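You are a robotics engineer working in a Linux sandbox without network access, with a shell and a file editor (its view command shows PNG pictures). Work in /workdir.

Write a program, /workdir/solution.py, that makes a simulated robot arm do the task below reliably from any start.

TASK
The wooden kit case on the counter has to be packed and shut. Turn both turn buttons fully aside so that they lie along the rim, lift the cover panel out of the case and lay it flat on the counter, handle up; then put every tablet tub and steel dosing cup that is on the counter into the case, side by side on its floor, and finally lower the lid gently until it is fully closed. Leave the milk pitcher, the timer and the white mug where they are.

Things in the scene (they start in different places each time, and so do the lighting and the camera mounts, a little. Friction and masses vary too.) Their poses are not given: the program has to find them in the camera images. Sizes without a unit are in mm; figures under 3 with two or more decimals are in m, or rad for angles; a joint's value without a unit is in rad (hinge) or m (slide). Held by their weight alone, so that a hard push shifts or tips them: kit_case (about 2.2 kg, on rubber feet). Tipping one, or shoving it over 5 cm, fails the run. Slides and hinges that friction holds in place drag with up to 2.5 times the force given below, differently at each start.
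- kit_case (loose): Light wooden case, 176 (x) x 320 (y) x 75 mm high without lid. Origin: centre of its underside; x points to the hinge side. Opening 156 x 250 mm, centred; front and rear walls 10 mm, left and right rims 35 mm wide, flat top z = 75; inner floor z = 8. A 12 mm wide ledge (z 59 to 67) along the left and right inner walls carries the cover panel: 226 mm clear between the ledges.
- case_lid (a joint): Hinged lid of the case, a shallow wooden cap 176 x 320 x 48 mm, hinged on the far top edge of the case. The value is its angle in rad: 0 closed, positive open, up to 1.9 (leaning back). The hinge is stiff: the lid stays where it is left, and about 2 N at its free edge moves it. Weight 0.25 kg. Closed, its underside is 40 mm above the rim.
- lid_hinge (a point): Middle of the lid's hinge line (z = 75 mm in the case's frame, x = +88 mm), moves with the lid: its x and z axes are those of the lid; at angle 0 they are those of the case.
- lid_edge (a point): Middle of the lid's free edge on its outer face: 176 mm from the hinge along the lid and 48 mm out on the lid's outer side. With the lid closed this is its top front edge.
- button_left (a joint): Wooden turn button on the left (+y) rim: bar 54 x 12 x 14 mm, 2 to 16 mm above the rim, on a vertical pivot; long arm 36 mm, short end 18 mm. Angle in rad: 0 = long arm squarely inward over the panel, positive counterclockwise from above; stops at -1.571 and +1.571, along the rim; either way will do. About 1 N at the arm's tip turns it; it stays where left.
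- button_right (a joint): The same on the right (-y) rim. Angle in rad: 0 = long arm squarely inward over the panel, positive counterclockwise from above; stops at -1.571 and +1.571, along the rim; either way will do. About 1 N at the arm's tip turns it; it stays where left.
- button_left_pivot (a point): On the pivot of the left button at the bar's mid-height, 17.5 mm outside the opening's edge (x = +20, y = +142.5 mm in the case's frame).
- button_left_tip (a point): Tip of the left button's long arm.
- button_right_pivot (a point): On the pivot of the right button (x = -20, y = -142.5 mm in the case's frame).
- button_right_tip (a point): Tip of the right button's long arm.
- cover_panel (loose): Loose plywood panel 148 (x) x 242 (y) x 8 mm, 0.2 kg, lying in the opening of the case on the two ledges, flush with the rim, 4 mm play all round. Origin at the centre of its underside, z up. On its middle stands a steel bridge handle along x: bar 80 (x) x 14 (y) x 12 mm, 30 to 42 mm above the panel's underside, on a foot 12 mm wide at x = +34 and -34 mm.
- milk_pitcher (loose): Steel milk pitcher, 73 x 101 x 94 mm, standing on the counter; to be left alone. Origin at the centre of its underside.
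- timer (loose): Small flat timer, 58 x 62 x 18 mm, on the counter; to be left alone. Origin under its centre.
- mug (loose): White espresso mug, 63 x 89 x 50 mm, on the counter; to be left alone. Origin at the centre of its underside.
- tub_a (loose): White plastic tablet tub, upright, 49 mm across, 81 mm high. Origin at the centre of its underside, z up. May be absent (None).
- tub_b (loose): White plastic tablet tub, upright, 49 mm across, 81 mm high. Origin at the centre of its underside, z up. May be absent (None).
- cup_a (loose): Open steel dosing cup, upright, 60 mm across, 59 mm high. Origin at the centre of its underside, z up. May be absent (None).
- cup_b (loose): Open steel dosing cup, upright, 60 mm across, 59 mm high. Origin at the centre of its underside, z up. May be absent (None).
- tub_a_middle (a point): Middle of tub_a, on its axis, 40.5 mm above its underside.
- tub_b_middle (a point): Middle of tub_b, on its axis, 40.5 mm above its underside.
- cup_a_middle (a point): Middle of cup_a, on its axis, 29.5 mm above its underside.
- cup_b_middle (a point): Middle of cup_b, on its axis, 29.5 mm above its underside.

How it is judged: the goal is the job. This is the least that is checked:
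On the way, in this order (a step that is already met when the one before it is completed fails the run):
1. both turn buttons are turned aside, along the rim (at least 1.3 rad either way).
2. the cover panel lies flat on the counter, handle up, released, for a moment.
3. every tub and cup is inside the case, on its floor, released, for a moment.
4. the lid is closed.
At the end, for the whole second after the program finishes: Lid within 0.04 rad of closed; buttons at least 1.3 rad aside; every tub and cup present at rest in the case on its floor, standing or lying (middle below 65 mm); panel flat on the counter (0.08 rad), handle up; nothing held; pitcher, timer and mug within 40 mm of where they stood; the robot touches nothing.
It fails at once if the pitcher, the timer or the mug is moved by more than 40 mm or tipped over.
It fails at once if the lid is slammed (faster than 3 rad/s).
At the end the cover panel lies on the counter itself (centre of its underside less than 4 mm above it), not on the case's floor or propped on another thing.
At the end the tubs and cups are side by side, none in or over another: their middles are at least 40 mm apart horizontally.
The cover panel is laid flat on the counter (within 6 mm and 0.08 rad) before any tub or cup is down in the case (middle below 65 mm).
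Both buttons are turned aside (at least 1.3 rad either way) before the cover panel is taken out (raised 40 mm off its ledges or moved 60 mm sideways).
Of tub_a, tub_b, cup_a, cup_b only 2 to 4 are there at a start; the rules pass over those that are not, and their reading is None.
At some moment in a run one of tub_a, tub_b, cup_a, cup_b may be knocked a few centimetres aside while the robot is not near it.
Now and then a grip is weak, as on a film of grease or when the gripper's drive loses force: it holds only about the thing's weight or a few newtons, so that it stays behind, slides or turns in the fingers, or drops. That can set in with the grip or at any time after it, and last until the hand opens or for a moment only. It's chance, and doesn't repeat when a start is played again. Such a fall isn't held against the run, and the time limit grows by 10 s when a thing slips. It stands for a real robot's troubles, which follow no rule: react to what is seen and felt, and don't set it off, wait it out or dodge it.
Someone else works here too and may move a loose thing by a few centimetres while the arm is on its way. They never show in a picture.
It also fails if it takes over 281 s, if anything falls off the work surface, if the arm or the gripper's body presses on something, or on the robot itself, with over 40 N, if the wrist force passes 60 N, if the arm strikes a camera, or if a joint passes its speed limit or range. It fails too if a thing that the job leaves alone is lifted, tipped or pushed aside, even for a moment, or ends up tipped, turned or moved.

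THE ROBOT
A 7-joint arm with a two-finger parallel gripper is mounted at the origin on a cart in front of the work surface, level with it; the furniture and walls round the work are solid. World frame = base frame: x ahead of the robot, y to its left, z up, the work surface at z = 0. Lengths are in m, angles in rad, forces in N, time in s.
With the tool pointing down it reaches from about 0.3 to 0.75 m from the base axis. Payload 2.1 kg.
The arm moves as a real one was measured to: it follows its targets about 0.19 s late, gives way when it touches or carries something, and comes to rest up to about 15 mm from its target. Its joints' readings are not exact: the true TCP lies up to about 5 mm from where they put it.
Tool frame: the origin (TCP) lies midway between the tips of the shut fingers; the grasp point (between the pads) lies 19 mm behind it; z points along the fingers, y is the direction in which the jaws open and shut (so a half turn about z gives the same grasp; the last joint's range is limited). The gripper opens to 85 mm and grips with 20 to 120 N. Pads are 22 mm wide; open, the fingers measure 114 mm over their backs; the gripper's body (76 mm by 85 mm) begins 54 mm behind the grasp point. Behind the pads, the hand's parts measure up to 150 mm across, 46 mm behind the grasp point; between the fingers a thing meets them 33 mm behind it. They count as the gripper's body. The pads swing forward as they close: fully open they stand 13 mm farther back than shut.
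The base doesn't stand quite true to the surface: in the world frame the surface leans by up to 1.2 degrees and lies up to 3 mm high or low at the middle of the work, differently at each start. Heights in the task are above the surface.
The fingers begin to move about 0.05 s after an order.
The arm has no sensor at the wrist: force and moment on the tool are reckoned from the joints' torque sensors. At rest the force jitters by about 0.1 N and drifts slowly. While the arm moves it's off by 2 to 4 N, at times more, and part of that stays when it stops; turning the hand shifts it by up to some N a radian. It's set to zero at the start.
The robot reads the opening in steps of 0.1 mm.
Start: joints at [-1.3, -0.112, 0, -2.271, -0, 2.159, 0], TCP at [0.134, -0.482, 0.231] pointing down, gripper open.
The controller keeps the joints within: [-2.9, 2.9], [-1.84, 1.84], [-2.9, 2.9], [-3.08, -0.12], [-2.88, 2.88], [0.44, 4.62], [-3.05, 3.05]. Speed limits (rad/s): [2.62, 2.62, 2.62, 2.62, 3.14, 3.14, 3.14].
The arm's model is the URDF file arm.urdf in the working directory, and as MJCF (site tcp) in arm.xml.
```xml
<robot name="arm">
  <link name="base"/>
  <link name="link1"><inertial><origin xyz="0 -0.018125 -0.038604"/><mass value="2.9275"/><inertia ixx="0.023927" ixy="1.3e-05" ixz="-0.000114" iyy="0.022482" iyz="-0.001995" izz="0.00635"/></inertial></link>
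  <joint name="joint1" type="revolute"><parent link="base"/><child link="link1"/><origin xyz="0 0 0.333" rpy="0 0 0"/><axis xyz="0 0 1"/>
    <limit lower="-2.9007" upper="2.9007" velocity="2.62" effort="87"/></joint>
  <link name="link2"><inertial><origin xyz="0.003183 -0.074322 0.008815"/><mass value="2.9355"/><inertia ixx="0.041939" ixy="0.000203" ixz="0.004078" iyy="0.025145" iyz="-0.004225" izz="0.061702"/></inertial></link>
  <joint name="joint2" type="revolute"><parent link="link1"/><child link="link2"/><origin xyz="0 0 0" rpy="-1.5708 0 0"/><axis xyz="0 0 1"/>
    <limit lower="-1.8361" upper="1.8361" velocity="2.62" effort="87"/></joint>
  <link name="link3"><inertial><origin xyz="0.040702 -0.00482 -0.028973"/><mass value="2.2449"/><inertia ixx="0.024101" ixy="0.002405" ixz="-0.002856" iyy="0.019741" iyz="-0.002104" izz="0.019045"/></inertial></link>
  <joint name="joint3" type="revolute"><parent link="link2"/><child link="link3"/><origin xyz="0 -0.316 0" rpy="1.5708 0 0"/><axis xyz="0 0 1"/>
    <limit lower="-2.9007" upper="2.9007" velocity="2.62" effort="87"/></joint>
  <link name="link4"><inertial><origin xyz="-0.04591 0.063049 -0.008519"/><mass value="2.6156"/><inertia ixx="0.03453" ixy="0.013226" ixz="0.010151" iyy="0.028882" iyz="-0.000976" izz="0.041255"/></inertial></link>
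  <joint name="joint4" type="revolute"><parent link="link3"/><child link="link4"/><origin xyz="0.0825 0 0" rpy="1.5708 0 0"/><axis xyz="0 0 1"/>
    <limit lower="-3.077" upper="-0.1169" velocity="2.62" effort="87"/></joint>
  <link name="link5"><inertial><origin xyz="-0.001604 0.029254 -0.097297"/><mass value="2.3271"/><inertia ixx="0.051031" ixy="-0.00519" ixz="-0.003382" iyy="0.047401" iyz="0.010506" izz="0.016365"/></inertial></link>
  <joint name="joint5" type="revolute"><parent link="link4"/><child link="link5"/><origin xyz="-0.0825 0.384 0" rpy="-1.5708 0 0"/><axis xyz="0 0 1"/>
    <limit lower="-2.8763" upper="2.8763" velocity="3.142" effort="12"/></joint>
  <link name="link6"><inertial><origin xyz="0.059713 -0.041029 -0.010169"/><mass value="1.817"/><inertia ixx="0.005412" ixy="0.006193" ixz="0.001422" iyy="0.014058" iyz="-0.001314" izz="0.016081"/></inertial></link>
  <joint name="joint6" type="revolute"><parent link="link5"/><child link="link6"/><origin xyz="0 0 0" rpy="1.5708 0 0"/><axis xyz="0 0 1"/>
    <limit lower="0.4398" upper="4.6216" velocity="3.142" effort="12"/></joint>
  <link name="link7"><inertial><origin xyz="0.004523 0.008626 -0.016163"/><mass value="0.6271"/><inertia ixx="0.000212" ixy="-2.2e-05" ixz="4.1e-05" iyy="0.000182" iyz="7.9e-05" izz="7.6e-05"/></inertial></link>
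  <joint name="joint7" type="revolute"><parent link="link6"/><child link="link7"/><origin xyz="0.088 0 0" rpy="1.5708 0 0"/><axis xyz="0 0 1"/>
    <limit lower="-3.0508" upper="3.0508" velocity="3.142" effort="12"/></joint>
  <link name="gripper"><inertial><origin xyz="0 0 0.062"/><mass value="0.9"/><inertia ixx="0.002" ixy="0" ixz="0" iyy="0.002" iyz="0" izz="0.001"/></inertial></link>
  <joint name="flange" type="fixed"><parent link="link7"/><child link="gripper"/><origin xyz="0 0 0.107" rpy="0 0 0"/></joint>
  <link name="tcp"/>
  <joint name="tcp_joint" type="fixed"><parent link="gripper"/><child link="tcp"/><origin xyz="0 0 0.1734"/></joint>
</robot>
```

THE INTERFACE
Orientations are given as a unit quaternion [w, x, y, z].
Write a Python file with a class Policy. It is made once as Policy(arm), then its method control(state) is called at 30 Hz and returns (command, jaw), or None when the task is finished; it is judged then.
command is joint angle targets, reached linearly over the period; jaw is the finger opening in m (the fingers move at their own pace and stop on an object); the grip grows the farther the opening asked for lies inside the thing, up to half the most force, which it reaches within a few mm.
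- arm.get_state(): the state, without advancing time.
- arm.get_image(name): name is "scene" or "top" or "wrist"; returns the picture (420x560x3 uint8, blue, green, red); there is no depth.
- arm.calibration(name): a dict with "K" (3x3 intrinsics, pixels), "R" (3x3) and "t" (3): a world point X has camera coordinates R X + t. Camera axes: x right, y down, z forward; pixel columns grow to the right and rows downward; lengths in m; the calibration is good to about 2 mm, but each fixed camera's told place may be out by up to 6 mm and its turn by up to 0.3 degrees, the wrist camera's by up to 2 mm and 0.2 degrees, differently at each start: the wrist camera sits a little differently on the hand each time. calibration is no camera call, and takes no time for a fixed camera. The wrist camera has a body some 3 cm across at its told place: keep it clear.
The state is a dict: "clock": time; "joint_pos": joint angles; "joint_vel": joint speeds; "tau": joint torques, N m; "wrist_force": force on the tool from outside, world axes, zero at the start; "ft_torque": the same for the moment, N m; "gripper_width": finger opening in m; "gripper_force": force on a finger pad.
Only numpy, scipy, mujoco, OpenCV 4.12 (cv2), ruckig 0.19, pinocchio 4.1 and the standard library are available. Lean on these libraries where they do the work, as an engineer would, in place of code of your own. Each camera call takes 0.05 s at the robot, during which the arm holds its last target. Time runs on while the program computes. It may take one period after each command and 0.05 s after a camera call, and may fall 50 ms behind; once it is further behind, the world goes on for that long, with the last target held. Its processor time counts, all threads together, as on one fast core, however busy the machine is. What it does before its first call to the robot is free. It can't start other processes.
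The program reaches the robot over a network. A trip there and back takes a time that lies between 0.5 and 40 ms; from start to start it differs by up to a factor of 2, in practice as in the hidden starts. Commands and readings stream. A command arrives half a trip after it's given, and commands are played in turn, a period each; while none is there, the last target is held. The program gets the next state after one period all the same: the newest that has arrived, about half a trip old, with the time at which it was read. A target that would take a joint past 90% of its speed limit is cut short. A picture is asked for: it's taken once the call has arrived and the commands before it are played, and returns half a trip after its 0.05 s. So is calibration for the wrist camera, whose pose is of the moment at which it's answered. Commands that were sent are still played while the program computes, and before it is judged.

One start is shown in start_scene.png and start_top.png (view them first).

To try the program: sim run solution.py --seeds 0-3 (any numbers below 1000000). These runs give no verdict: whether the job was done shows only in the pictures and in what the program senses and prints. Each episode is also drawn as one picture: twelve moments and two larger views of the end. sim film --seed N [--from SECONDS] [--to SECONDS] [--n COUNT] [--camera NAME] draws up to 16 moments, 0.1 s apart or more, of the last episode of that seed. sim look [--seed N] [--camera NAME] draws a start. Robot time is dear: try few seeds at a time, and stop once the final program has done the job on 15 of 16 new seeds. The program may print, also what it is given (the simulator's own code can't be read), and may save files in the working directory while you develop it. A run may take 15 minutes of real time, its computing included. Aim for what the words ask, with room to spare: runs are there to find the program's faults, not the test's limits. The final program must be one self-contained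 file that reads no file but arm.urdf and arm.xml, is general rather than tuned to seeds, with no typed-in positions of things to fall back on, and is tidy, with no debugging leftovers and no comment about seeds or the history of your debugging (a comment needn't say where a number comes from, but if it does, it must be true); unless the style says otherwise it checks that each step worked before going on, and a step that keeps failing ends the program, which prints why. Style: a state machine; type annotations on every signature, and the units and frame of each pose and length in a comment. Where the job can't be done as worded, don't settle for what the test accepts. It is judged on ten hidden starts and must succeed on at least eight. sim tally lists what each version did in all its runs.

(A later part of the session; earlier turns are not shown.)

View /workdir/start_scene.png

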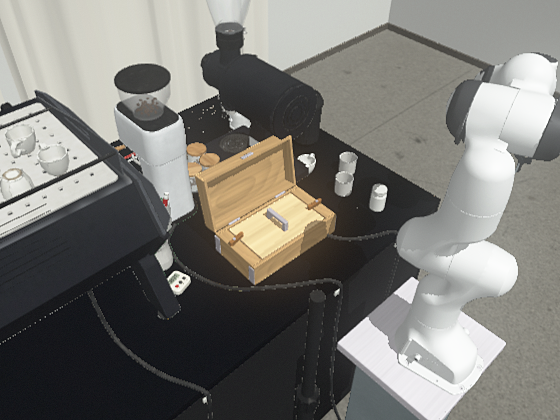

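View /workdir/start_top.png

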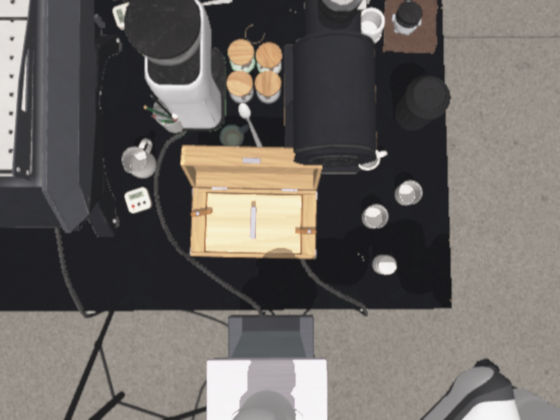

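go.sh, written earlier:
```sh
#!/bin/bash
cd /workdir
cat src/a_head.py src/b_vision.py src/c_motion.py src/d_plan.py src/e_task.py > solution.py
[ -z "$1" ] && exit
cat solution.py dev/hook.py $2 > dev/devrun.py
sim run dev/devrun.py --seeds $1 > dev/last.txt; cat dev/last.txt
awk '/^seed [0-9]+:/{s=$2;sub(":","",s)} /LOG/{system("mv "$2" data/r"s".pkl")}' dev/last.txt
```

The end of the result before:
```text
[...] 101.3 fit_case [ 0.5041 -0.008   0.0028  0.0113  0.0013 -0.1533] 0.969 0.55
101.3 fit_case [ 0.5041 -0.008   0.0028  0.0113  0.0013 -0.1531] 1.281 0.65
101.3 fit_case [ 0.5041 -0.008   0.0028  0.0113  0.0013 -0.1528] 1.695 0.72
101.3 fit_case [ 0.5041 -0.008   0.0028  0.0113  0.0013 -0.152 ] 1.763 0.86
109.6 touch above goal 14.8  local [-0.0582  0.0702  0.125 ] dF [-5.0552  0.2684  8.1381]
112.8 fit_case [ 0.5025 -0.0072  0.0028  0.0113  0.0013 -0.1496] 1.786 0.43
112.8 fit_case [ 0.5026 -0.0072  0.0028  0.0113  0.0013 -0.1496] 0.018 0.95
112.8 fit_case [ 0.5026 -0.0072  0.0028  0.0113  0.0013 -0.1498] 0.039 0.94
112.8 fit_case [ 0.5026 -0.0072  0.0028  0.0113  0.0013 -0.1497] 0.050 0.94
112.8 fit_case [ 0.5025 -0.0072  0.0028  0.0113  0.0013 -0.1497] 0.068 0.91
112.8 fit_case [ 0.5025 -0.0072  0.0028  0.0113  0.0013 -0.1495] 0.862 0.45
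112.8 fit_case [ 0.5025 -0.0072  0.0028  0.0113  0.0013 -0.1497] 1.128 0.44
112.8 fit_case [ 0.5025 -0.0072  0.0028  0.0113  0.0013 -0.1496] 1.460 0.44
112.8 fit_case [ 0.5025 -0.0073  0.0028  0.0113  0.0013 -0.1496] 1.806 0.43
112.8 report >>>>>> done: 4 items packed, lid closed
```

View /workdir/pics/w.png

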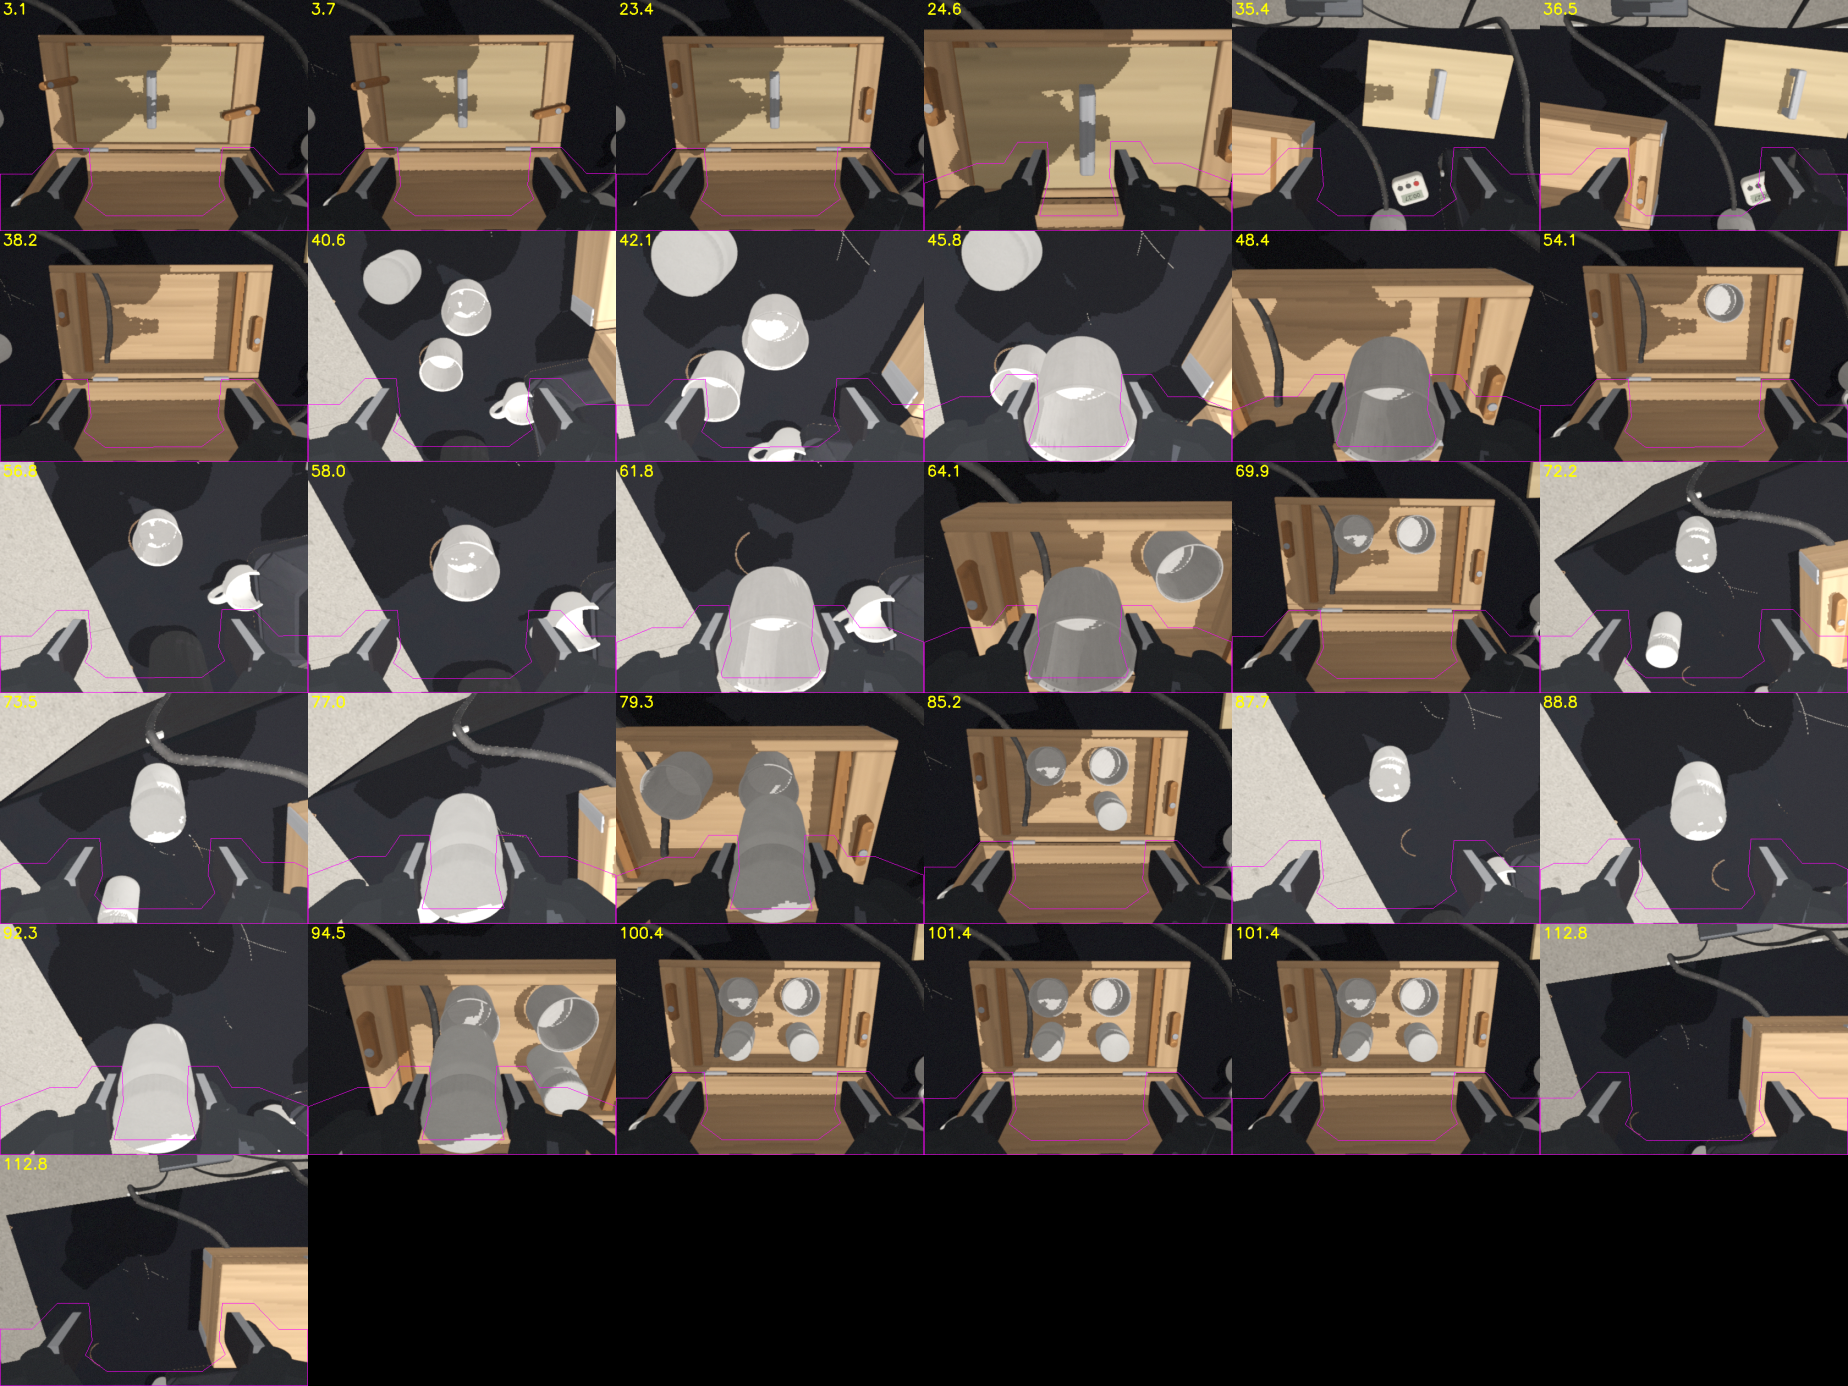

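```bash
cd /workdir; sim film --seed 0 --from 102 --to 110.5 --n 12; python3 dev/tk.py 0 103 110.5 6;  python3 dev/tk.py 0 8.3 11.3 4
```

View /workdir/pics/film_22_0.png

```text
picture: /workdir/pics/part_0_0.png
103.07 tgt [180.5  65.  284.5] at [152.1  56.4 285.5] F [-5.2 -1.7 -1.4] jaw 0.0 0.0 0.0
103.27 tgt [196.4  70.8 284.5] at [187.4  69.1 284.3] F [-4. -1. -2.] jaw 0.0 0.0 0.0
103.47 tgt [197.5  71.2 284.5] at [198.3  72.9 283.3] F [-5.4 -0.8 -2. ] jaw 0.0 0.0 0.0
103.67 tgt [197.5  71.1 283.9] at [198.6  72.9 283.3] F [-6.4 -1.4 -1.7] jaw 0.0 0.0 0.0
103.87 tgt [197.5  71.  274.8] at [198.7  73.  282.6] F [-6.6 -1.7 -0.3] jaw 0.0 0.0 0.0
104.07 tgt [197.5  70.9 259. ] at [199.1  73.  272.3] F [-5.  -1.  -1.8] jaw 0.0 0.0 0.0
104.27 tgt [197.6  70.7 243. ] at [199.4  72.9 255. ] F [-4.7 -1.1 -2.1] jaw 0.0 0.0 0.0
104.47 tgt [197.6  70.5 227.9] at [199.1  72.8 237.9] F [-4.6 -1.9 -1.9] jaw 0.0 0.0 0.0
104.67 tgt [197.6  70.4 222.1] at [198.5  72.6 224. ] F [-5.9 -1.7 -2. ] jaw 0.0 0.0 0.0
104.87 tgt [197.4  70.4 221.9] at [197.8  72.5 220.8] F [-6.5 -2.  -1.1] jaw 0.0 0.0 0.0
105.07 tgt [190.5  70.4 220.6] at [197.3  72.4 220.3] F [-5.6 -1.7 -0.6] jaw 0.0 0.0 0.0
105.27 tgt [175.9  70.4 222.8] at [189.3  70.5 217.9] F [-4.9 -2.9 -2.2] jaw 0.0 0.0 0.0
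105.47 tgt [160.9  70.4 228.5] at [177.4  70.2 221.6] F [-1.7 -2.  -4. ] jaw 0.0 0.0 1.6
105.67 tgt [145.6  70.4 232.9] at [164.4  70.2 226.8] F [-2.2 -1.6 -4.1] jaw 0.0 0.0 1.7
105.87 tgt [129.9  70.3 235.9] at [147.1  70.1 232. ] F [-1.6 -1.3 -2.9] jaw 0.0 0.0 1.7
106.07 tgt [114.   70.3 237.7] at [129.6  70.  235.5] F [-1.5 -2.8 -3.9] jaw 0.0 0.0 1.7
106.27 tgt [ 98.   70.3 238.3] at [111.5  70.  237.3] F [-0.2 -2.4 -3.7] jaw 0.0 -0.0 1.9
106.47 tgt [ 82.1  70.3 237.5] at [ 94.9  69.9 237.8] F [-1.3 -2.2 -2.6] jaw 0.0 -0.0 1.8
106.67 tgt [ 66.3  70.2 235. ] at [ 78.2  69.9 236.6] F [-1.6 -2.2 -2.2] jaw 0.0 -0.0 1.7
106.87 tgt [ 50.8  70.2 231. ] at [ 62.   69.8 234.2] F [-0.7 -2.  -1.9] jaw 0.0 -0.0 1.6
107.07 tgt [ 35.8  70.2 225.5] at [ 46.4  69.8 230.7] F [-0.5 -2.2 -3.2] jaw 0.0 -0.0 1.5
107.27 tgt [ 21.4  70.2 218.5] at [ 31.2  69.8 225.4] F [-1.7 -3.  -1.2] jaw 0.0 -0.0 1.5
107.47 tgt [  7.8  70.1 210.2] at [ 16.8  69.8 218.4] F [-2.  -1.8 -1.4] jaw 0.0 -0.0 1.5
107.67 tgt [ -5.   70.1 200.5] at [  3.1  69.8 209.7] F [-3.  -2.3 -0.2] jaw 0.0 -0.0 1.4
107.87 tgt [-16.6  70.1 189.6] at [ -9.6  69.8 199.7] F [-1.9 -2.   0.2] jaw 0.0 -0.0 1.4
108.07 tgt [-27.2  70.1 177.7] at [-21.3  69.8 188.6] F [-1.8 -2.  -0.1] jaw 0.0 -0.0 1.4
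108.27 tgt [-36.6  70.1 164.7] at [-32.4  69.9 175.4] F [-3.8 -2.4  0.9] jaw 0.0 -0.0 1.6
108.47 tgt [-44.6  70.1 150.9] at [-41.5  69.9 162.4] F [-2.7 -1.   1.6] jaw 0.0 -0.0 1.4
108.67 tgt [-51.1  70.  136.4] at [-49.  70. 149.] F [-3.2 -2.   2.3] jaw 0.0 -0.0 1.3
108.87 tgt [-54.9  70.  126.2] at [-55.4  70.  134.2] F [-3.5 -1.1  0.6] jaw 0.0 -0.0 1.3
109.07 tgt [-55.3  70.  125.2] at [-58.1  70.  126.1] F [-5.3 -1.   1.4] jaw 0.0 -0.0 1.5
109.27 tgt [-55.3  70.  123.3] at [-58.4  70.  125.2] F [-5.7 -0.6  2.5] jaw 0.0 -0.0 2.1
109.47 tgt [-55.3  70.  118.5] at [-58.3  70.1 125. ] F [-9.3 -0.2  7.5] jaw 0.0 -0.0 4.6
109.67 tgt [-58.2  70.1 125. ] at [-58.4  70.2 125.1] F [-6.9 -1.5  4.2] jaw 0.0 -0.0 2.4
109.87 tgt [-58.3  70.2 131.3] at [-58.5  70.1 125.3] F [-5.  -1.4  0.3] jaw 0.0 -0.0 0.8
110.07 tgt [-58.3  70.5 162.4] at [-62.9  69.  131. ] F [-6.4 -1.8 -3.5] jaw 0.0 0.0 0.0
110.27 tgt [-58.4  71.1 210.9] at [-65.1  69.3 164.7] F [-6.1 -0.6 -1.9] jaw 0.0 0.0 0.0
110.47 tgt [-58.4  71.6 259.6] at [-62.8  70.3 216.4] F [-6.1 -1.7 -2.6] jaw 0.0 0.0 0.0
8.37 tgt [  -0.3 -115.3   79.5] at [   2.5 -114.2   78.7] F [-5.3 -2.3 -1. ] jaw 0.0 0.0 0.0
8.50 tgt [  -4.2 -116.    79.5] at [   0.4 -114.2   78.9] F [-4.6 -1.2 -1.5] jaw 0.0 0.0 0.0
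8.63 tgt [  -7.9 -115.4   79.5] at [  -3.8 -114.7   79. ] F [-6.2 -2.4 -1.8] jaw 0.0 0.0 0.0
8.77 tgt [ -11.5 -113.8   79.6] at [  -4.8 -114.8   79.9] F [-1.  -1.8 -4.3] jaw 0.0 -0.0 1.8
8.90 tgt [ -15.3 -112.7   79.6] at [  -5.7 -114.4   80.1] F [-1.5 -2.9 -4. ] jaw 0.0 0.0 1.7
9.03 tgt [ -19.3 -112.3   79.6] at [  -8.5 -114.2   80.1] F [-2.  -4.4 -3.4] jaw 0.0 0.0 1.7
9.17 tgt [ -23.2 -112.5   79.6] at [ -12.2 -113.9   80.7] F [-0.2 -2.2 -2.9] jaw 0.0 0.0 1.9
9.30 tgt [ -27.1 -113.3   79.6] at [ -15.7 -113.4   81.9] F [ 0.4 -1.8 -2.1] jaw 0.0 -0.0 2.1
9.43 tgt [ -30.8 -114.8   79.5] at [ -19.8 -113.1   83. ] F [-1.7 -1.7 -1.7] jaw 0.0 -0.0 1.9
9.57 tgt [ -34.2 -116.8   79.5] at [ -25.5 -113.4   83.7] F [-3.6 -2.6  2.1] jaw 0.0 0.0 5.4
9.70 tgt [ -37.3 -119.3   79.5] at [ -31.2 -115.    84.5] F [-1.5 -2.6 -0.5] jaw 0.0 -0.0 1.6
9.83 tgt [ -40.  -122.2   79.5] at [ -35.3 -116.7   84.3] F [-0.8 -1.2  1.4] jaw 0.0 -0.0 1.8
9.97 tgt [ -42.3 -125.5   79.5] at [ -37.7 -119.1   84.1] F [-2.7 -2.3  3.1] jaw 0.0 -0.0 2.1
10.10 tgt [ -43.7 -129.1   79.4] at [ -38.6 -121.8   83.8] F [-1.9  1.2  6. ] jaw 0.0 -0.0 3.0
10.23 tgt [ -44.  -133.    79.4] at [ -39.3 -124.9   83.7] F [-2.9  0.1  5.8] jaw 0.0 -0.0 3.8
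10.37 tgt [ -44.  -137.    79.4] at [ -39.5 -126.    83.7] F [-2.7  4.5  7.5] jaw 0.0 -0.0 6.2
10.50 tgt [ -39.5 -126.    83.7] at [ -39.5 -126.    83.6] F [-2.2  6.9  7.2] jaw 0.0 -0.0 6.4
10.63 tgt [ -39.6 -125.9   83.6] at [ -38.8 -125.3   84.7] F [-6.  -2.   0.2] jaw 0.0 -0.0 0.5
10.77 tgt [ -41.2 -124.6   83.2] at [ -38.8 -125.3   84.6] F [-6.  -1.7  0.3] jaw 0.0 -0.0 0.6
10.90 tgt [ -43.4 -122.9   82.6] at [ -39.1 -125.1   84.6] F [-4.8 -2.2 -0.1] jaw 0.0 0.0 0.4
11.03 tgt [ -44.  -122.5   82.5] at [ -40.4 -124.1   84.5] F [-4.8 -2.6 -1.2] jaw 0.0 0.0 0.5
11.17 tgt [ -44.  -122.5   82.7] at [ -40.9 -123.7   84.4] F [-5.6 -3.5 -1.2] jaw 0.0 0.0 0.6
11.30 tgt [ -44.  -122.5   86.4] at [ -41.  -123.7   84.4] F [-6.  -3.3 -1.4] jaw 0.0 0.0 0.6
```

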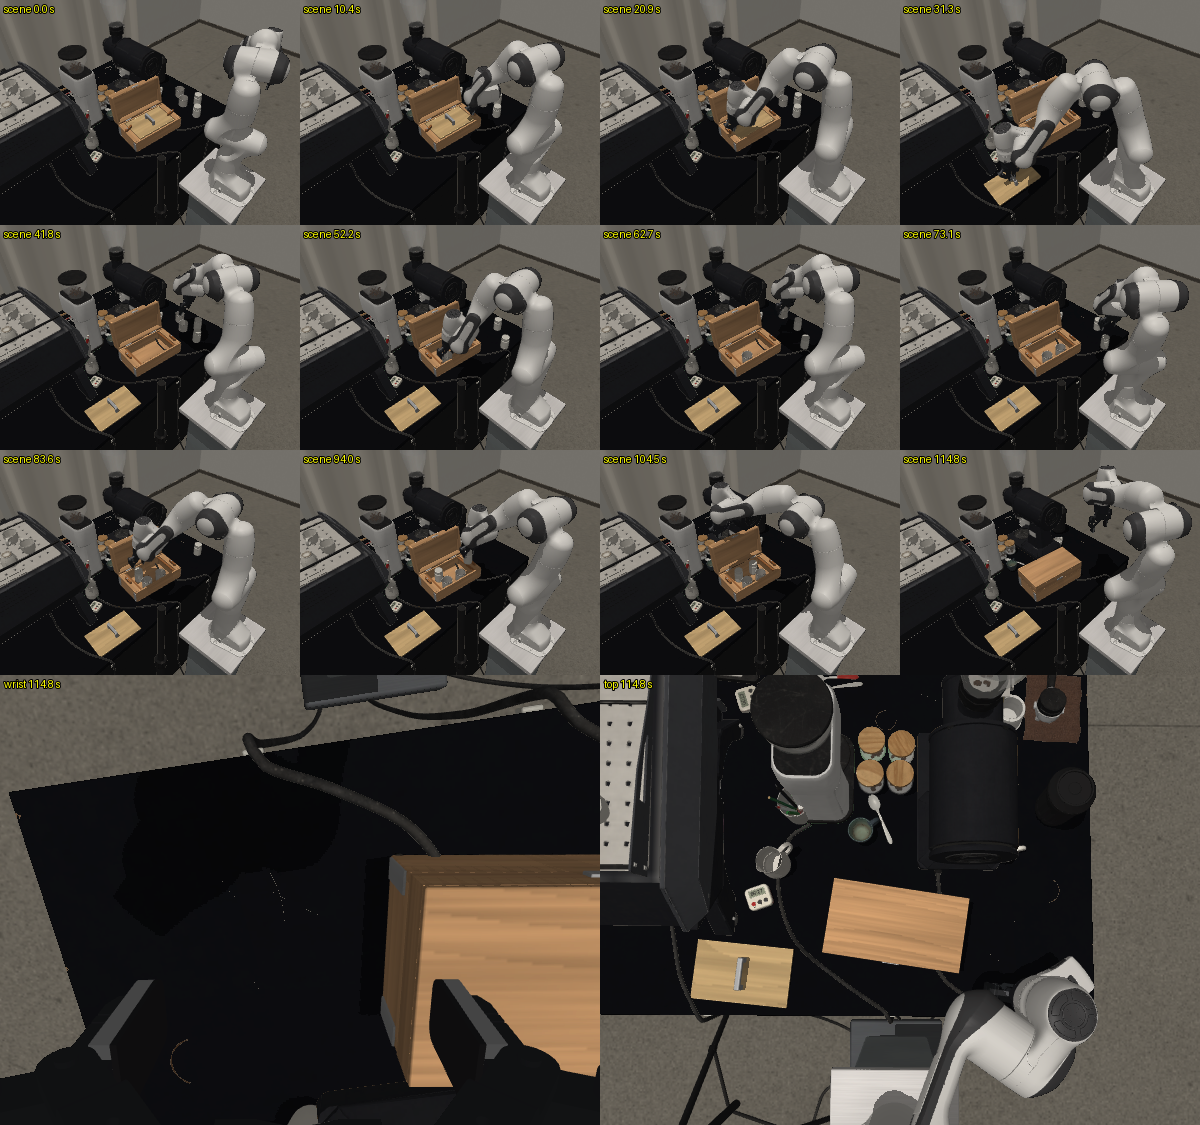

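```bash
cd /workdir; PYTHONPATH=dev python3 - <<'E'
from ed import ed
ed('e_task.py',
(('    def held_pose','    # Moving'),'''    def held_pose(self, view: View) -> Array:
        """The held item's pose in the hand frame: as it was, unless a wrist picture clearly
        shows otherwise."""
        hand, corners = self.robot.pose, self.grasp.kind.corners
        view = replace(view, hidden=np.zeros_like(view.hidden))     # the item is before the fingers

        def attempt(spread: Sequence[float], reach: float) -> tuple[Array, float]:
            return fit(lambda p: [to_world(hand, to_world(p, corners))], self.grasp.held, spread,
                       [view], Finish.PALE, reach)

        near, near_score = attempt([0.001, 0.001, 0.001, 0, 0.01, 0], 0.003)
        far, far_score = attempt([0.005, 0.002, 0.015, 0, 0.2, 0], 0.015)
        if far_score > max(near_score + 0.15, LIKELY):
            return far
        return near if near_score > LIKELY else self.grasp.held

'''),
('''        held, score = self.held_pose(self.look("wrist"))
''','''        held = self.held_pose(self.look("wrist"))
'''),
('''        if slid and score > LIKELY:
            grasp.held = held
''','''        grasp.held = held
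        if slid:
'''),
('''        held, score = self.held_pose(view)
        if score > LIKELY:
            grasp.held = held
''','''        grasp.held = self.held_pose(view)
'''),
(('''        if to_local(case.pose, robot.pose[:3])[2] < RIM_Z + LID''','    def measure_lid'),'''        shut = lid_push(case, 0.0, 0.0)
        if robot.pose[2] < shut[2] + 0.03:
            yield from self.touch_down(lid_push(case, 0.0, -0.015), 6.0)
        ajar = robot.pose[2] - shut[2]
        yield from self.go([raised(robot.target, max(case.pose[2] + 0.3, robot.target[2] + 0.05))], CARRY)
        yield from self.look_from(compose(case.pose, np.array([-0.1, -0.25, 0.3, 0, 0, 0])))
        self.case.lid = 0.0
        score = self.measure_lid()
        if ajar > 0.004 or self.case.lid > 0.08 or score < LIKELY:
            raise Setback(f"the lid feels {ajar * 1000:.0f} mm ajar and is seen at {self.case.lid:.2f} rad")
        return State.DONE

'''),
(('        fits = [fit_case(replace','        self.case, score = max'),'''        fits = []
        for angle in (self.case.lid, *np.linspace(0.2, 1.8, 9)):
            fits.append(fit_case(replace(self.case, lid=angle), [0.002, 0.002, 0, 0, 0, 0.01, 0.2], views, 0.02))
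            if fits[-1][1] > SURE:
                break
'''))
E
sed -i "s/lambda a,r:(r\[0\]-a\[0\].grasp.held,r\[1\])/lambda a,r:r-a[0].grasp.held/; s/    if shape in (handle_solids,board_solids):/    if 'held_pose' in shape.__qualname__: _LOG['ev'].append('   held %s %.2f'%(r[0]-a[0],r[1]))\n&/" dev/hook.py
time dev/go.sh 1-4
```

```text
seed 1: ran (81.98 s, 2.72 s of it while the program computed)
  peaks (forces smoothed over 0.04 s; joint_speed as a share of its limit): {'wrist_N': 11.55, 'joint_speed': 0.39}; upsets: ['cup_b knocked at 52.2 s']
  printed:
       3.2 s  found the case and cup, tub
      22.5 s  buttons at 1.57 and 1.58 rad
      35.6 s  the panel lies flat on the counter
      50.4 s  set a cup down in the case
      55.6 s  PICK_ITEM: no tub or cup is where one was seen
      60.5 s  PICK_ITEM: no tub or cup is where one was seen
      65.5 s  PICK_ITEM: no tub or cup is where one was seen
      70.4 s  PICK_ITEM: no tub or cup is where one was seen
      75.4 s  PICK_ITEM: no tub or cup is where one was seen
      80.5 s  PICK_ITEM: no tub or cup is where one was seen
      80.5 s  giving up: PICK_ITEM failed 6 times
    LOG /workdir/data/run_3207377100.pkl
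seed 2: ran (114.81 s, 2.52 s of it while the program computed)
  peaks (forces smoothed over 0.04 s; joint_speed as a share of its limit): {'wrist_N': 11.43, 'joint_speed': 0.57}; upsets: ['cup_b knocked at 55.0 s', 'tub_a was moved 19 mm at 56.4 s']
  printed:
       3.1 s  found the case and cup, cup, tub, tub
      23.0 s  buttons at 1.57 and 1.56 rad
      36.4 s  the panel lies flat on the counter
      50.6 s  set a cup down in the case
      66.8 s  set a cup down in the case
      82.7 s  set a tub down in the case
      98.8 s  set a tub down in the case
     101.1 s  4 items are in the case, none on the counter
     113.1 s  done: 4 items packed, lid closed
    LOG /workdir/data/run_3250232881.pkl
seed 3: ran (98.13 s, 2.44 s of it while the program computed)
  peaks (forces smoothed over 0.04 s; joint_speed as a share of its limit): {'wrist_N': 10.92, 'joint_speed': 0.47}; upsets: ['tub_a was moved 25 mm at 5.7 s', 'cup_a knocked at 34.5 s']
  printed:
       3.2 s  found the case and cup, tub, tub
      22.6 s  buttons at 1.57 and 1.57 rad
      35.7 s  the panel lies flat on the counter
      50.0 s  set a cup down in the case
      66.1 s  set a tub down in the case
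      81.4 s  set a tub down in the case
      83.8 s  3 items are in the case, none on the counter
      96.4 s  done: 3 items packed, lid closed
    LOG /workdir/data/run_3226427788.pkl
seed 4: ran (98.3 s, 2.13 s of it while the program computed)
  peaks (forces smoothed over 0.04 s; joint_speed as a share of its limit): {'wrist_N': 15.64, 'joint_speed': 0.38}
  printed:
       3.2 s  found the case and cup, tub, tub
      22.4 s  buttons at 1.57 and 1.57 rad
      35.5 s  the panel lies flat on the counter
      50.4 s  set a cup down in the case
      66.0 s  set a tub down in the case
      81.9 s  set a tub down in the case
      84.2 s  3 items are in the case, none on the counter
      96.6 s  done: 3 items packed, lid closed
    LOG /workdir/data/run_3230662741.pkl
seed 1 drawn, picture: /workdir/pics/film_26_1.png
seed 2 drawn, picture: /workdir/pics/film_26_2.png
seed 3 drawn, picture: /workdir/pics/film_26_3.png
seed 4 drawn, picture: /workdir/pics/film_26_4.png
4 run

real	2m47.713s
user	0m0.048s
sys	0m0.015s
```

```bash
cd /workdir; python3 dev/lib.py 1 36 61 all; for s in 2 3 4; do python3 - <<E
import sys;sys.path.insert(0,'dev')
from lib import *
L=load($s);print('\n'.join(e for e in L['ev'] if any(k in e for k in('touch','   held','board','slot'))));print(L['ev'][-2])
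F=np.array([t[0]['wrist_force'] for t in L['ticks']]);d=np.linalg.norm(F-ndimage.median_filter(F,(151,1)),axis=1);i=d.argmax();print('peak',d[i],L['ticks'][i][0]['clock'])
E
done
```

View /workdir/pics/w.png

```text
37.2 fit_case [ 0.4858  0.0204  0.0007 -0.0024  0.0081 -0.0385] 1.795 1.00
37.2 identify v2t tub [ 0.2819  0.1906  0.0265  0.      1.5708 -0.1153] 0.23
37.2 identify v2t cup [0.3308 0.1948 0.0316 0.     1.5708 2.2583] 0.14
37.2 identify v2t cup [ 0.5292 -0.3026  0.0305  0.      0.      0.    ] 0.88
37.2 identify v2t tub [ 0.4681 -0.3921  0.0423  0.      0.      0.    ] 0.96
37.2 plan_grasp (array([ 0.5323, -0.3034,  0.0227,  0.    , -0.2   , -0.2597]), 0.08399999999999999, 0.0853)
39.7 identify v1w cup [ 0.5301 -0.3132  0.0319  0.      0.      0.    ] 0.98
39.7 identify v1w tub [ 0.4689 -0.4048  0.0429  0.      0.      0.    ] 1.00
39.7 identify v1w cup [ 0.6958 -0.2842  0.0299  0.      1.5708  0.8178] 0.39
39.7 plan_grasp (array([ 0.5333, -0.3134,  0.0241,  0.    , -0.2   , -0.0668]), 0.08399999999999999, 0.0143)
43.5 plan_slot (array([-0.032,  0.048,  0.008]), 0.0, np.float64(0.009584213576553053))
   held [ 0.0015 -0.0016 -0.0018  0.     -0.0037  0.    ] 0.97
   held [ 0.0015 -0.0016 -0.0019  0.     -0.009   0.    ] 0.98
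44.8 held_pose [ 0.0015 -0.0016 -0.0018  0.     -0.0037  0.    ]
   held [ 0.0007 -0.0001 -0.0006  0.     -0.0052  0.    ] 0.90
   held [ 0.0004 -0.     -0.0004  0.     -0.0201  0.    ] 0.92
47.2 held_pose [ 0.0007 -0.0001 -0.0006  0.     -0.0052  0.    ]
47.2 fit_case [ 0.4869  0.0247  0.0007 -0.0024  0.0081 -0.0352] 1.795 1.00
50.1 touch above goal 8.3  local [-0.0311  0.0504  0.0311] dF [-1.3063  0.2768  5.46  ]
50.4 report >>>>>> set a cup down in the case
52.8 fit_case [ 0.4857  0.0202  0.0007 -0.0024  0.0081 -0.0384] 1.795 1.00
52.8 identify v2t cup [0.3363 0.231  0.0316 0.     1.5708 1.638 ] 0.11
52.8 identify v2t tub [ 0.2676  0.2034  0.0266  0.      1.5708 -0.0531] 0.21
52.8 identify v2t tub [ 0.4681 -0.3921  0.0423  0.      0.      0.    ] 0.98
52.8 identify v1w cup [0.4412 0.1071 0.0374 0.     0.     0.    ] 0.77
52.8 plan_grasp (array([ 0.4711, -0.3932,  0.0454,  0.    , -0.2   , -0.3487]), 0.07300000000000001, 0.1819)
55.5 report >>>>>> PICK_ITEM: no tub or cup is where one was seen
58.0 fit_case [ 0.486   0.0203  0.0007 -0.0024  0.0081 -0.0388] 1.795 1.00
58.0 identify v2t tub [ 0.2881  0.1977  0.0264  0.      1.5708 -0.1691] 0.22
58.0 identify v2t tub [ 0.4681 -0.3922  0.0423  0.      0.      0.    ] 0.98
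58.0 identify v1w cup [0.4417 0.1074 0.0372 0.     0.     0.    ] 0.84
58.0 plan_grasp (array([ 0.4711, -0.3933,  0.0454,  0.    , -0.2   , -0.3487]), 0.07300000000000001, 0.182)
60.5 report >>>>>> PICK_ITEM: no tub or cup is where one was seen
7.2 touch above goal 18.8  local [ 0.0057 -0.1176  0.0758] dF [-5.3286  1.8506  7.7773]
15.8 touch above goal 22.2  local [0.0488 0.121  0.0791] dF [-1.4897 -1.4844  4.1634]
32.3 touch above goal 10.2  local [-0.1386  0.3731  0.0162] dF [-2.2311 -1.069   5.5725]
   board_solids [ 0.3948  0.3801  0.0047  0.0042 -0.0058 -0.1046] 1.00
44.1 plan_slot (array([-0.032, -0.048,  0.008]), 0.0, np.float64(0.010553676306619457))
   held [ 0.0017  0.0003 -0.0012  0.     -0.0074  0.    ] 0.91
   held [ 0.0016  0.0003 -0.0011  0.     -0.0241  0.    ] 0.91
   held [ 0.0003  0.     -0.0006  0.     -0.0064  0.    ] 0.91
   held [ 0.0001  0.     -0.0005  0.     -0.0232  0.    ] 0.92
50.3 touch above goal 7.5  local [-0.0302 -0.0472  0.0294] dF [-0.2261  1.0278  4.9865]
59.4 plan_slot (array([-0.032,  0.044,  0.008]), 0.0, np.float64(0.010241600517863905))
   held [ 0.0019  0.0003 -0.0008  0.     -0.0083  0.    ] 0.89
   held [ 0.0016  0.0003 -0.0007  0.     -0.0296  0.    ] 0.91
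   held [ 0.0004  0.0001 -0.0006  0.     -0.0081  0.    ] 0.94
   held [ 0.0001  0.0001 -0.0004  0.     -0.0312  0.    ] 0.96
66.5 touch above goal 7.3  local [-0.0308  0.0446  0.0291] dF [-1.2422 -1.4503  4.4114]
75.0 plan_slot (array([0.036, 0.052, 0.008]), 0.0, np.float64(0.013891980351492271))
   held [ 0.0005  0.0002 -0.0014  0.     -0.0053  0.    ] 0.85
   held [ 0.0009  0.0002 -0.0006  0.      0.0123  0.    ] 0.80
   held [ 0.0003 -0.0001 -0.0005  0.      0.0011  0.    ] 0.86
   held [ 0.0005 -0.0001 -0.0008  0.      0.0105  0.    ] 0.86
82.4 touch above goal 7.8  local [0.0375 0.0534 0.0522] dF [-1.6859 -1.0385  4.8546]
91.2 plan_slot (array([ 0.036, -0.052,  0.008]), 0.0, np.float64(0.01748773481888508))
   held [ 0.0006 -0.0001 -0.0012  0.     -0.0064  0.    ] 0.89
   held [ 0.0007 -0.0001 -0.0013  0.     -0.0065  0.    ] 0.89
   held [ 0.0004  0.0002 -0.0005  0.     -0.0042  0.    ] 0.89
   held [ 0.0005  0.0001 -0.0006  0.     -0.0078  0.    ] 0.89
98.5 touch above goal 7.8  local [ 0.0375 -0.0506  0.0518] dF [-1.1079  0.5279  3.4976]
109.9 touch above goal 14.8  local [-0.0577  0.0701  0.125 ] dF [-4.8398 -0.7819  7.261 ]
113.0 fit_case [ 0.4807 -0.0042 -0.0007  0.0152 -0.0002 -0.1274] 0.027 0.92
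peak 24.400968535591606 44.025
7.3 touch above goal 18.5  local [ 0.0077 -0.1202  0.0755] dF [-4.9014  0.1829  7.9364]
16.3 touch above goal 20.2  local [0.0426 0.1135 0.0772] dF [-3.3776  0.0672  5.5883]
31.7 touch above goal 10.2  local [-0.0796  0.3838  0.0162] dF [-1.0683 -1.9046  5.5598]
   board_solids [ 0.385   0.3677 -0.0027 -0.0032 -0.0198 -0.1083] 1.00
43.4 plan_slot (array([-0.032,  0.048,  0.008]), 0.0, np.float64(0.008210129619184565))
   held [ 0.0019  0.0001  0.0002  0.     -0.0104  0.    ] 0.81
   held [ 0.0014  0.0002  0.0006  0.     -0.0463  0.    ] 0.89
   held [ 0.0005 -0.0002 -0.0005  0.     -0.0104  0.    ] 0.91
   held [-0.0001 -0.0002 -0.0002  0.     -0.0452  0.    ] 0.97
49.7 touch above goal 7.5  local [-0.029   0.0487  0.0279] dF [-0.9518 -0.4106  5.1205]
58.6 plan_slot (array([0.036, 0.052, 0.008]), 0.0, np.float64(0.012401573825494283))
   held [ 0.0005 -0.     -0.0003  0.     -0.0166  0.    ] 1.00
   held [ 0.0002 -0.      0.0001  0.     -0.0283  0.    ] 1.00
   held [-0.     -0.0001 -0.0001  0.     -0.0047  0.    ] 0.81
   held [-0.     -0.0001 -0.0001  0.     -0.0086  0.    ] 0.81
65.8 touch above goal 8.7  local [0.0389 0.0535 0.0516] dF [1.4565 0.0785 3.9442]
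74.4 plan_slot (array([ 0.036, -0.052,  0.008]), 0.0, np.float64(0.015794997186350454))
   held [ 0.     -0.     -0.0004  0.     -0.0155  0.    ] 0.99
   held [-0.0002 -0.     -0.      0.     -0.0266  0.    ] 0.97
   held [ 0.0002 -0.     -0.0002  0.     -0.0094  0.    ] 1.00
   held [ 0.     -0.0001  0.      0.     -0.0165  0.    ] 1.00
81.1 touch above goal 9.0  local [ 0.0396 -0.0521  0.0521] dF [-1.922   0.5045  4.0846]
92.8 touch above goal 13.9  local [-0.057   0.0697  0.1241] dF [-4.4651 -1.1047  7.745 ]
96.4 fit_case [ 0.4686 -0.0087 -0.0041  0.0076 -0.008   0.0219] 0.015 0.81
peak 27.281847142879066 43.2583
7.2 touch above goal 22.4  local [ 0.0022 -0.113   0.0794] dF [-1.389   1.526   3.8631]
15.2 touch above goal 21.2  local [0.0476 0.1201 0.0782] dF [-1.6646 -2.2725  4.2377]
31.6 touch above goal 12.1  local [-0.1904  0.3471  0.0181] dF [-2.1236 -2.1824  6.6961]
   board_solids [ 0.3806  0.3738  0.0021 -0.0178  0.0119 -0.1057] 1.00
43.3 plan_slot (array([-0.032,  0.048,  0.008]), 0.0, np.float64(0.010137988097684215))
   held [ 0.0012 -0.0002 -0.0012  0.     -0.0047  0.    ] 0.82
   held [ 0.0011 -0.0002 -0.0014  0.     -0.0201  0.    ] 0.85
   held [ 0.0005 -0.0001 -0.0006  0.     -0.0053  0.    ] 0.89
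   held [ 0.0003 -0.     -0.0006  0.     -0.0225  0.    ] 0.93
50.1 touch above goal 6.2  local [-0.0308  0.049   0.0292] dF [-0.9661 -0.436   3.2906]
58.6 plan_slot (array([0.036, 0.052, 0.008]), 0.0, np.float64(0.014371244064145923))
   held [ 0.0009 -0.0001 -0.0017  0.     -0.0032  0.    ] 0.88
   held [ 0.0011 -0.0002 -0.0021  0.     -0.0011  0.    ] 0.88
   held [ 0.0001 -0.0001 -0.0011  0.      0.0016  0.    ] 0.80
   held [-0.0001 -0.0001 -0.0014  0.      0.0218  0.    ] 0.82
65.7 touch above goal 5.1  local [0.0371 0.053  0.051 ] dF [-2.1975 -0.9102  2.4785]
74.4 plan_slot (array([ 0.036, -0.052,  0.008]), 0.0, np.float64(0.016706277809853273))
   held [ 0.0009 -0.0002 -0.0014  0.     -0.0021  0.    ] 0.82
   held [ 0.0011 -0.0002 -0.0021  0.     -0.0004  0.    ] 0.86
   held [ 0.0004 -0.     -0.0011  0.     -0.0046  0.    ] 0.92
   held [ 0.0004 -0.     -0.0015  0.     -0.0102  0.    ] 0.98
81.6 touch above goal 5.1  local [ 0.0376 -0.0504  0.0507] dF [1.08   1.2828 2.2897]
93.5 touch above goal 15.6  local [-0.0569  0.0699  0.1258] dF [-6.2787 -0.6275  6.9212]
96.6 fit_case [ 0.5194  0.0095  0.0032 -0.005   0.0047 -0.13  ] 0.019 0.89
peak 16.57853621895761 93.4167
```

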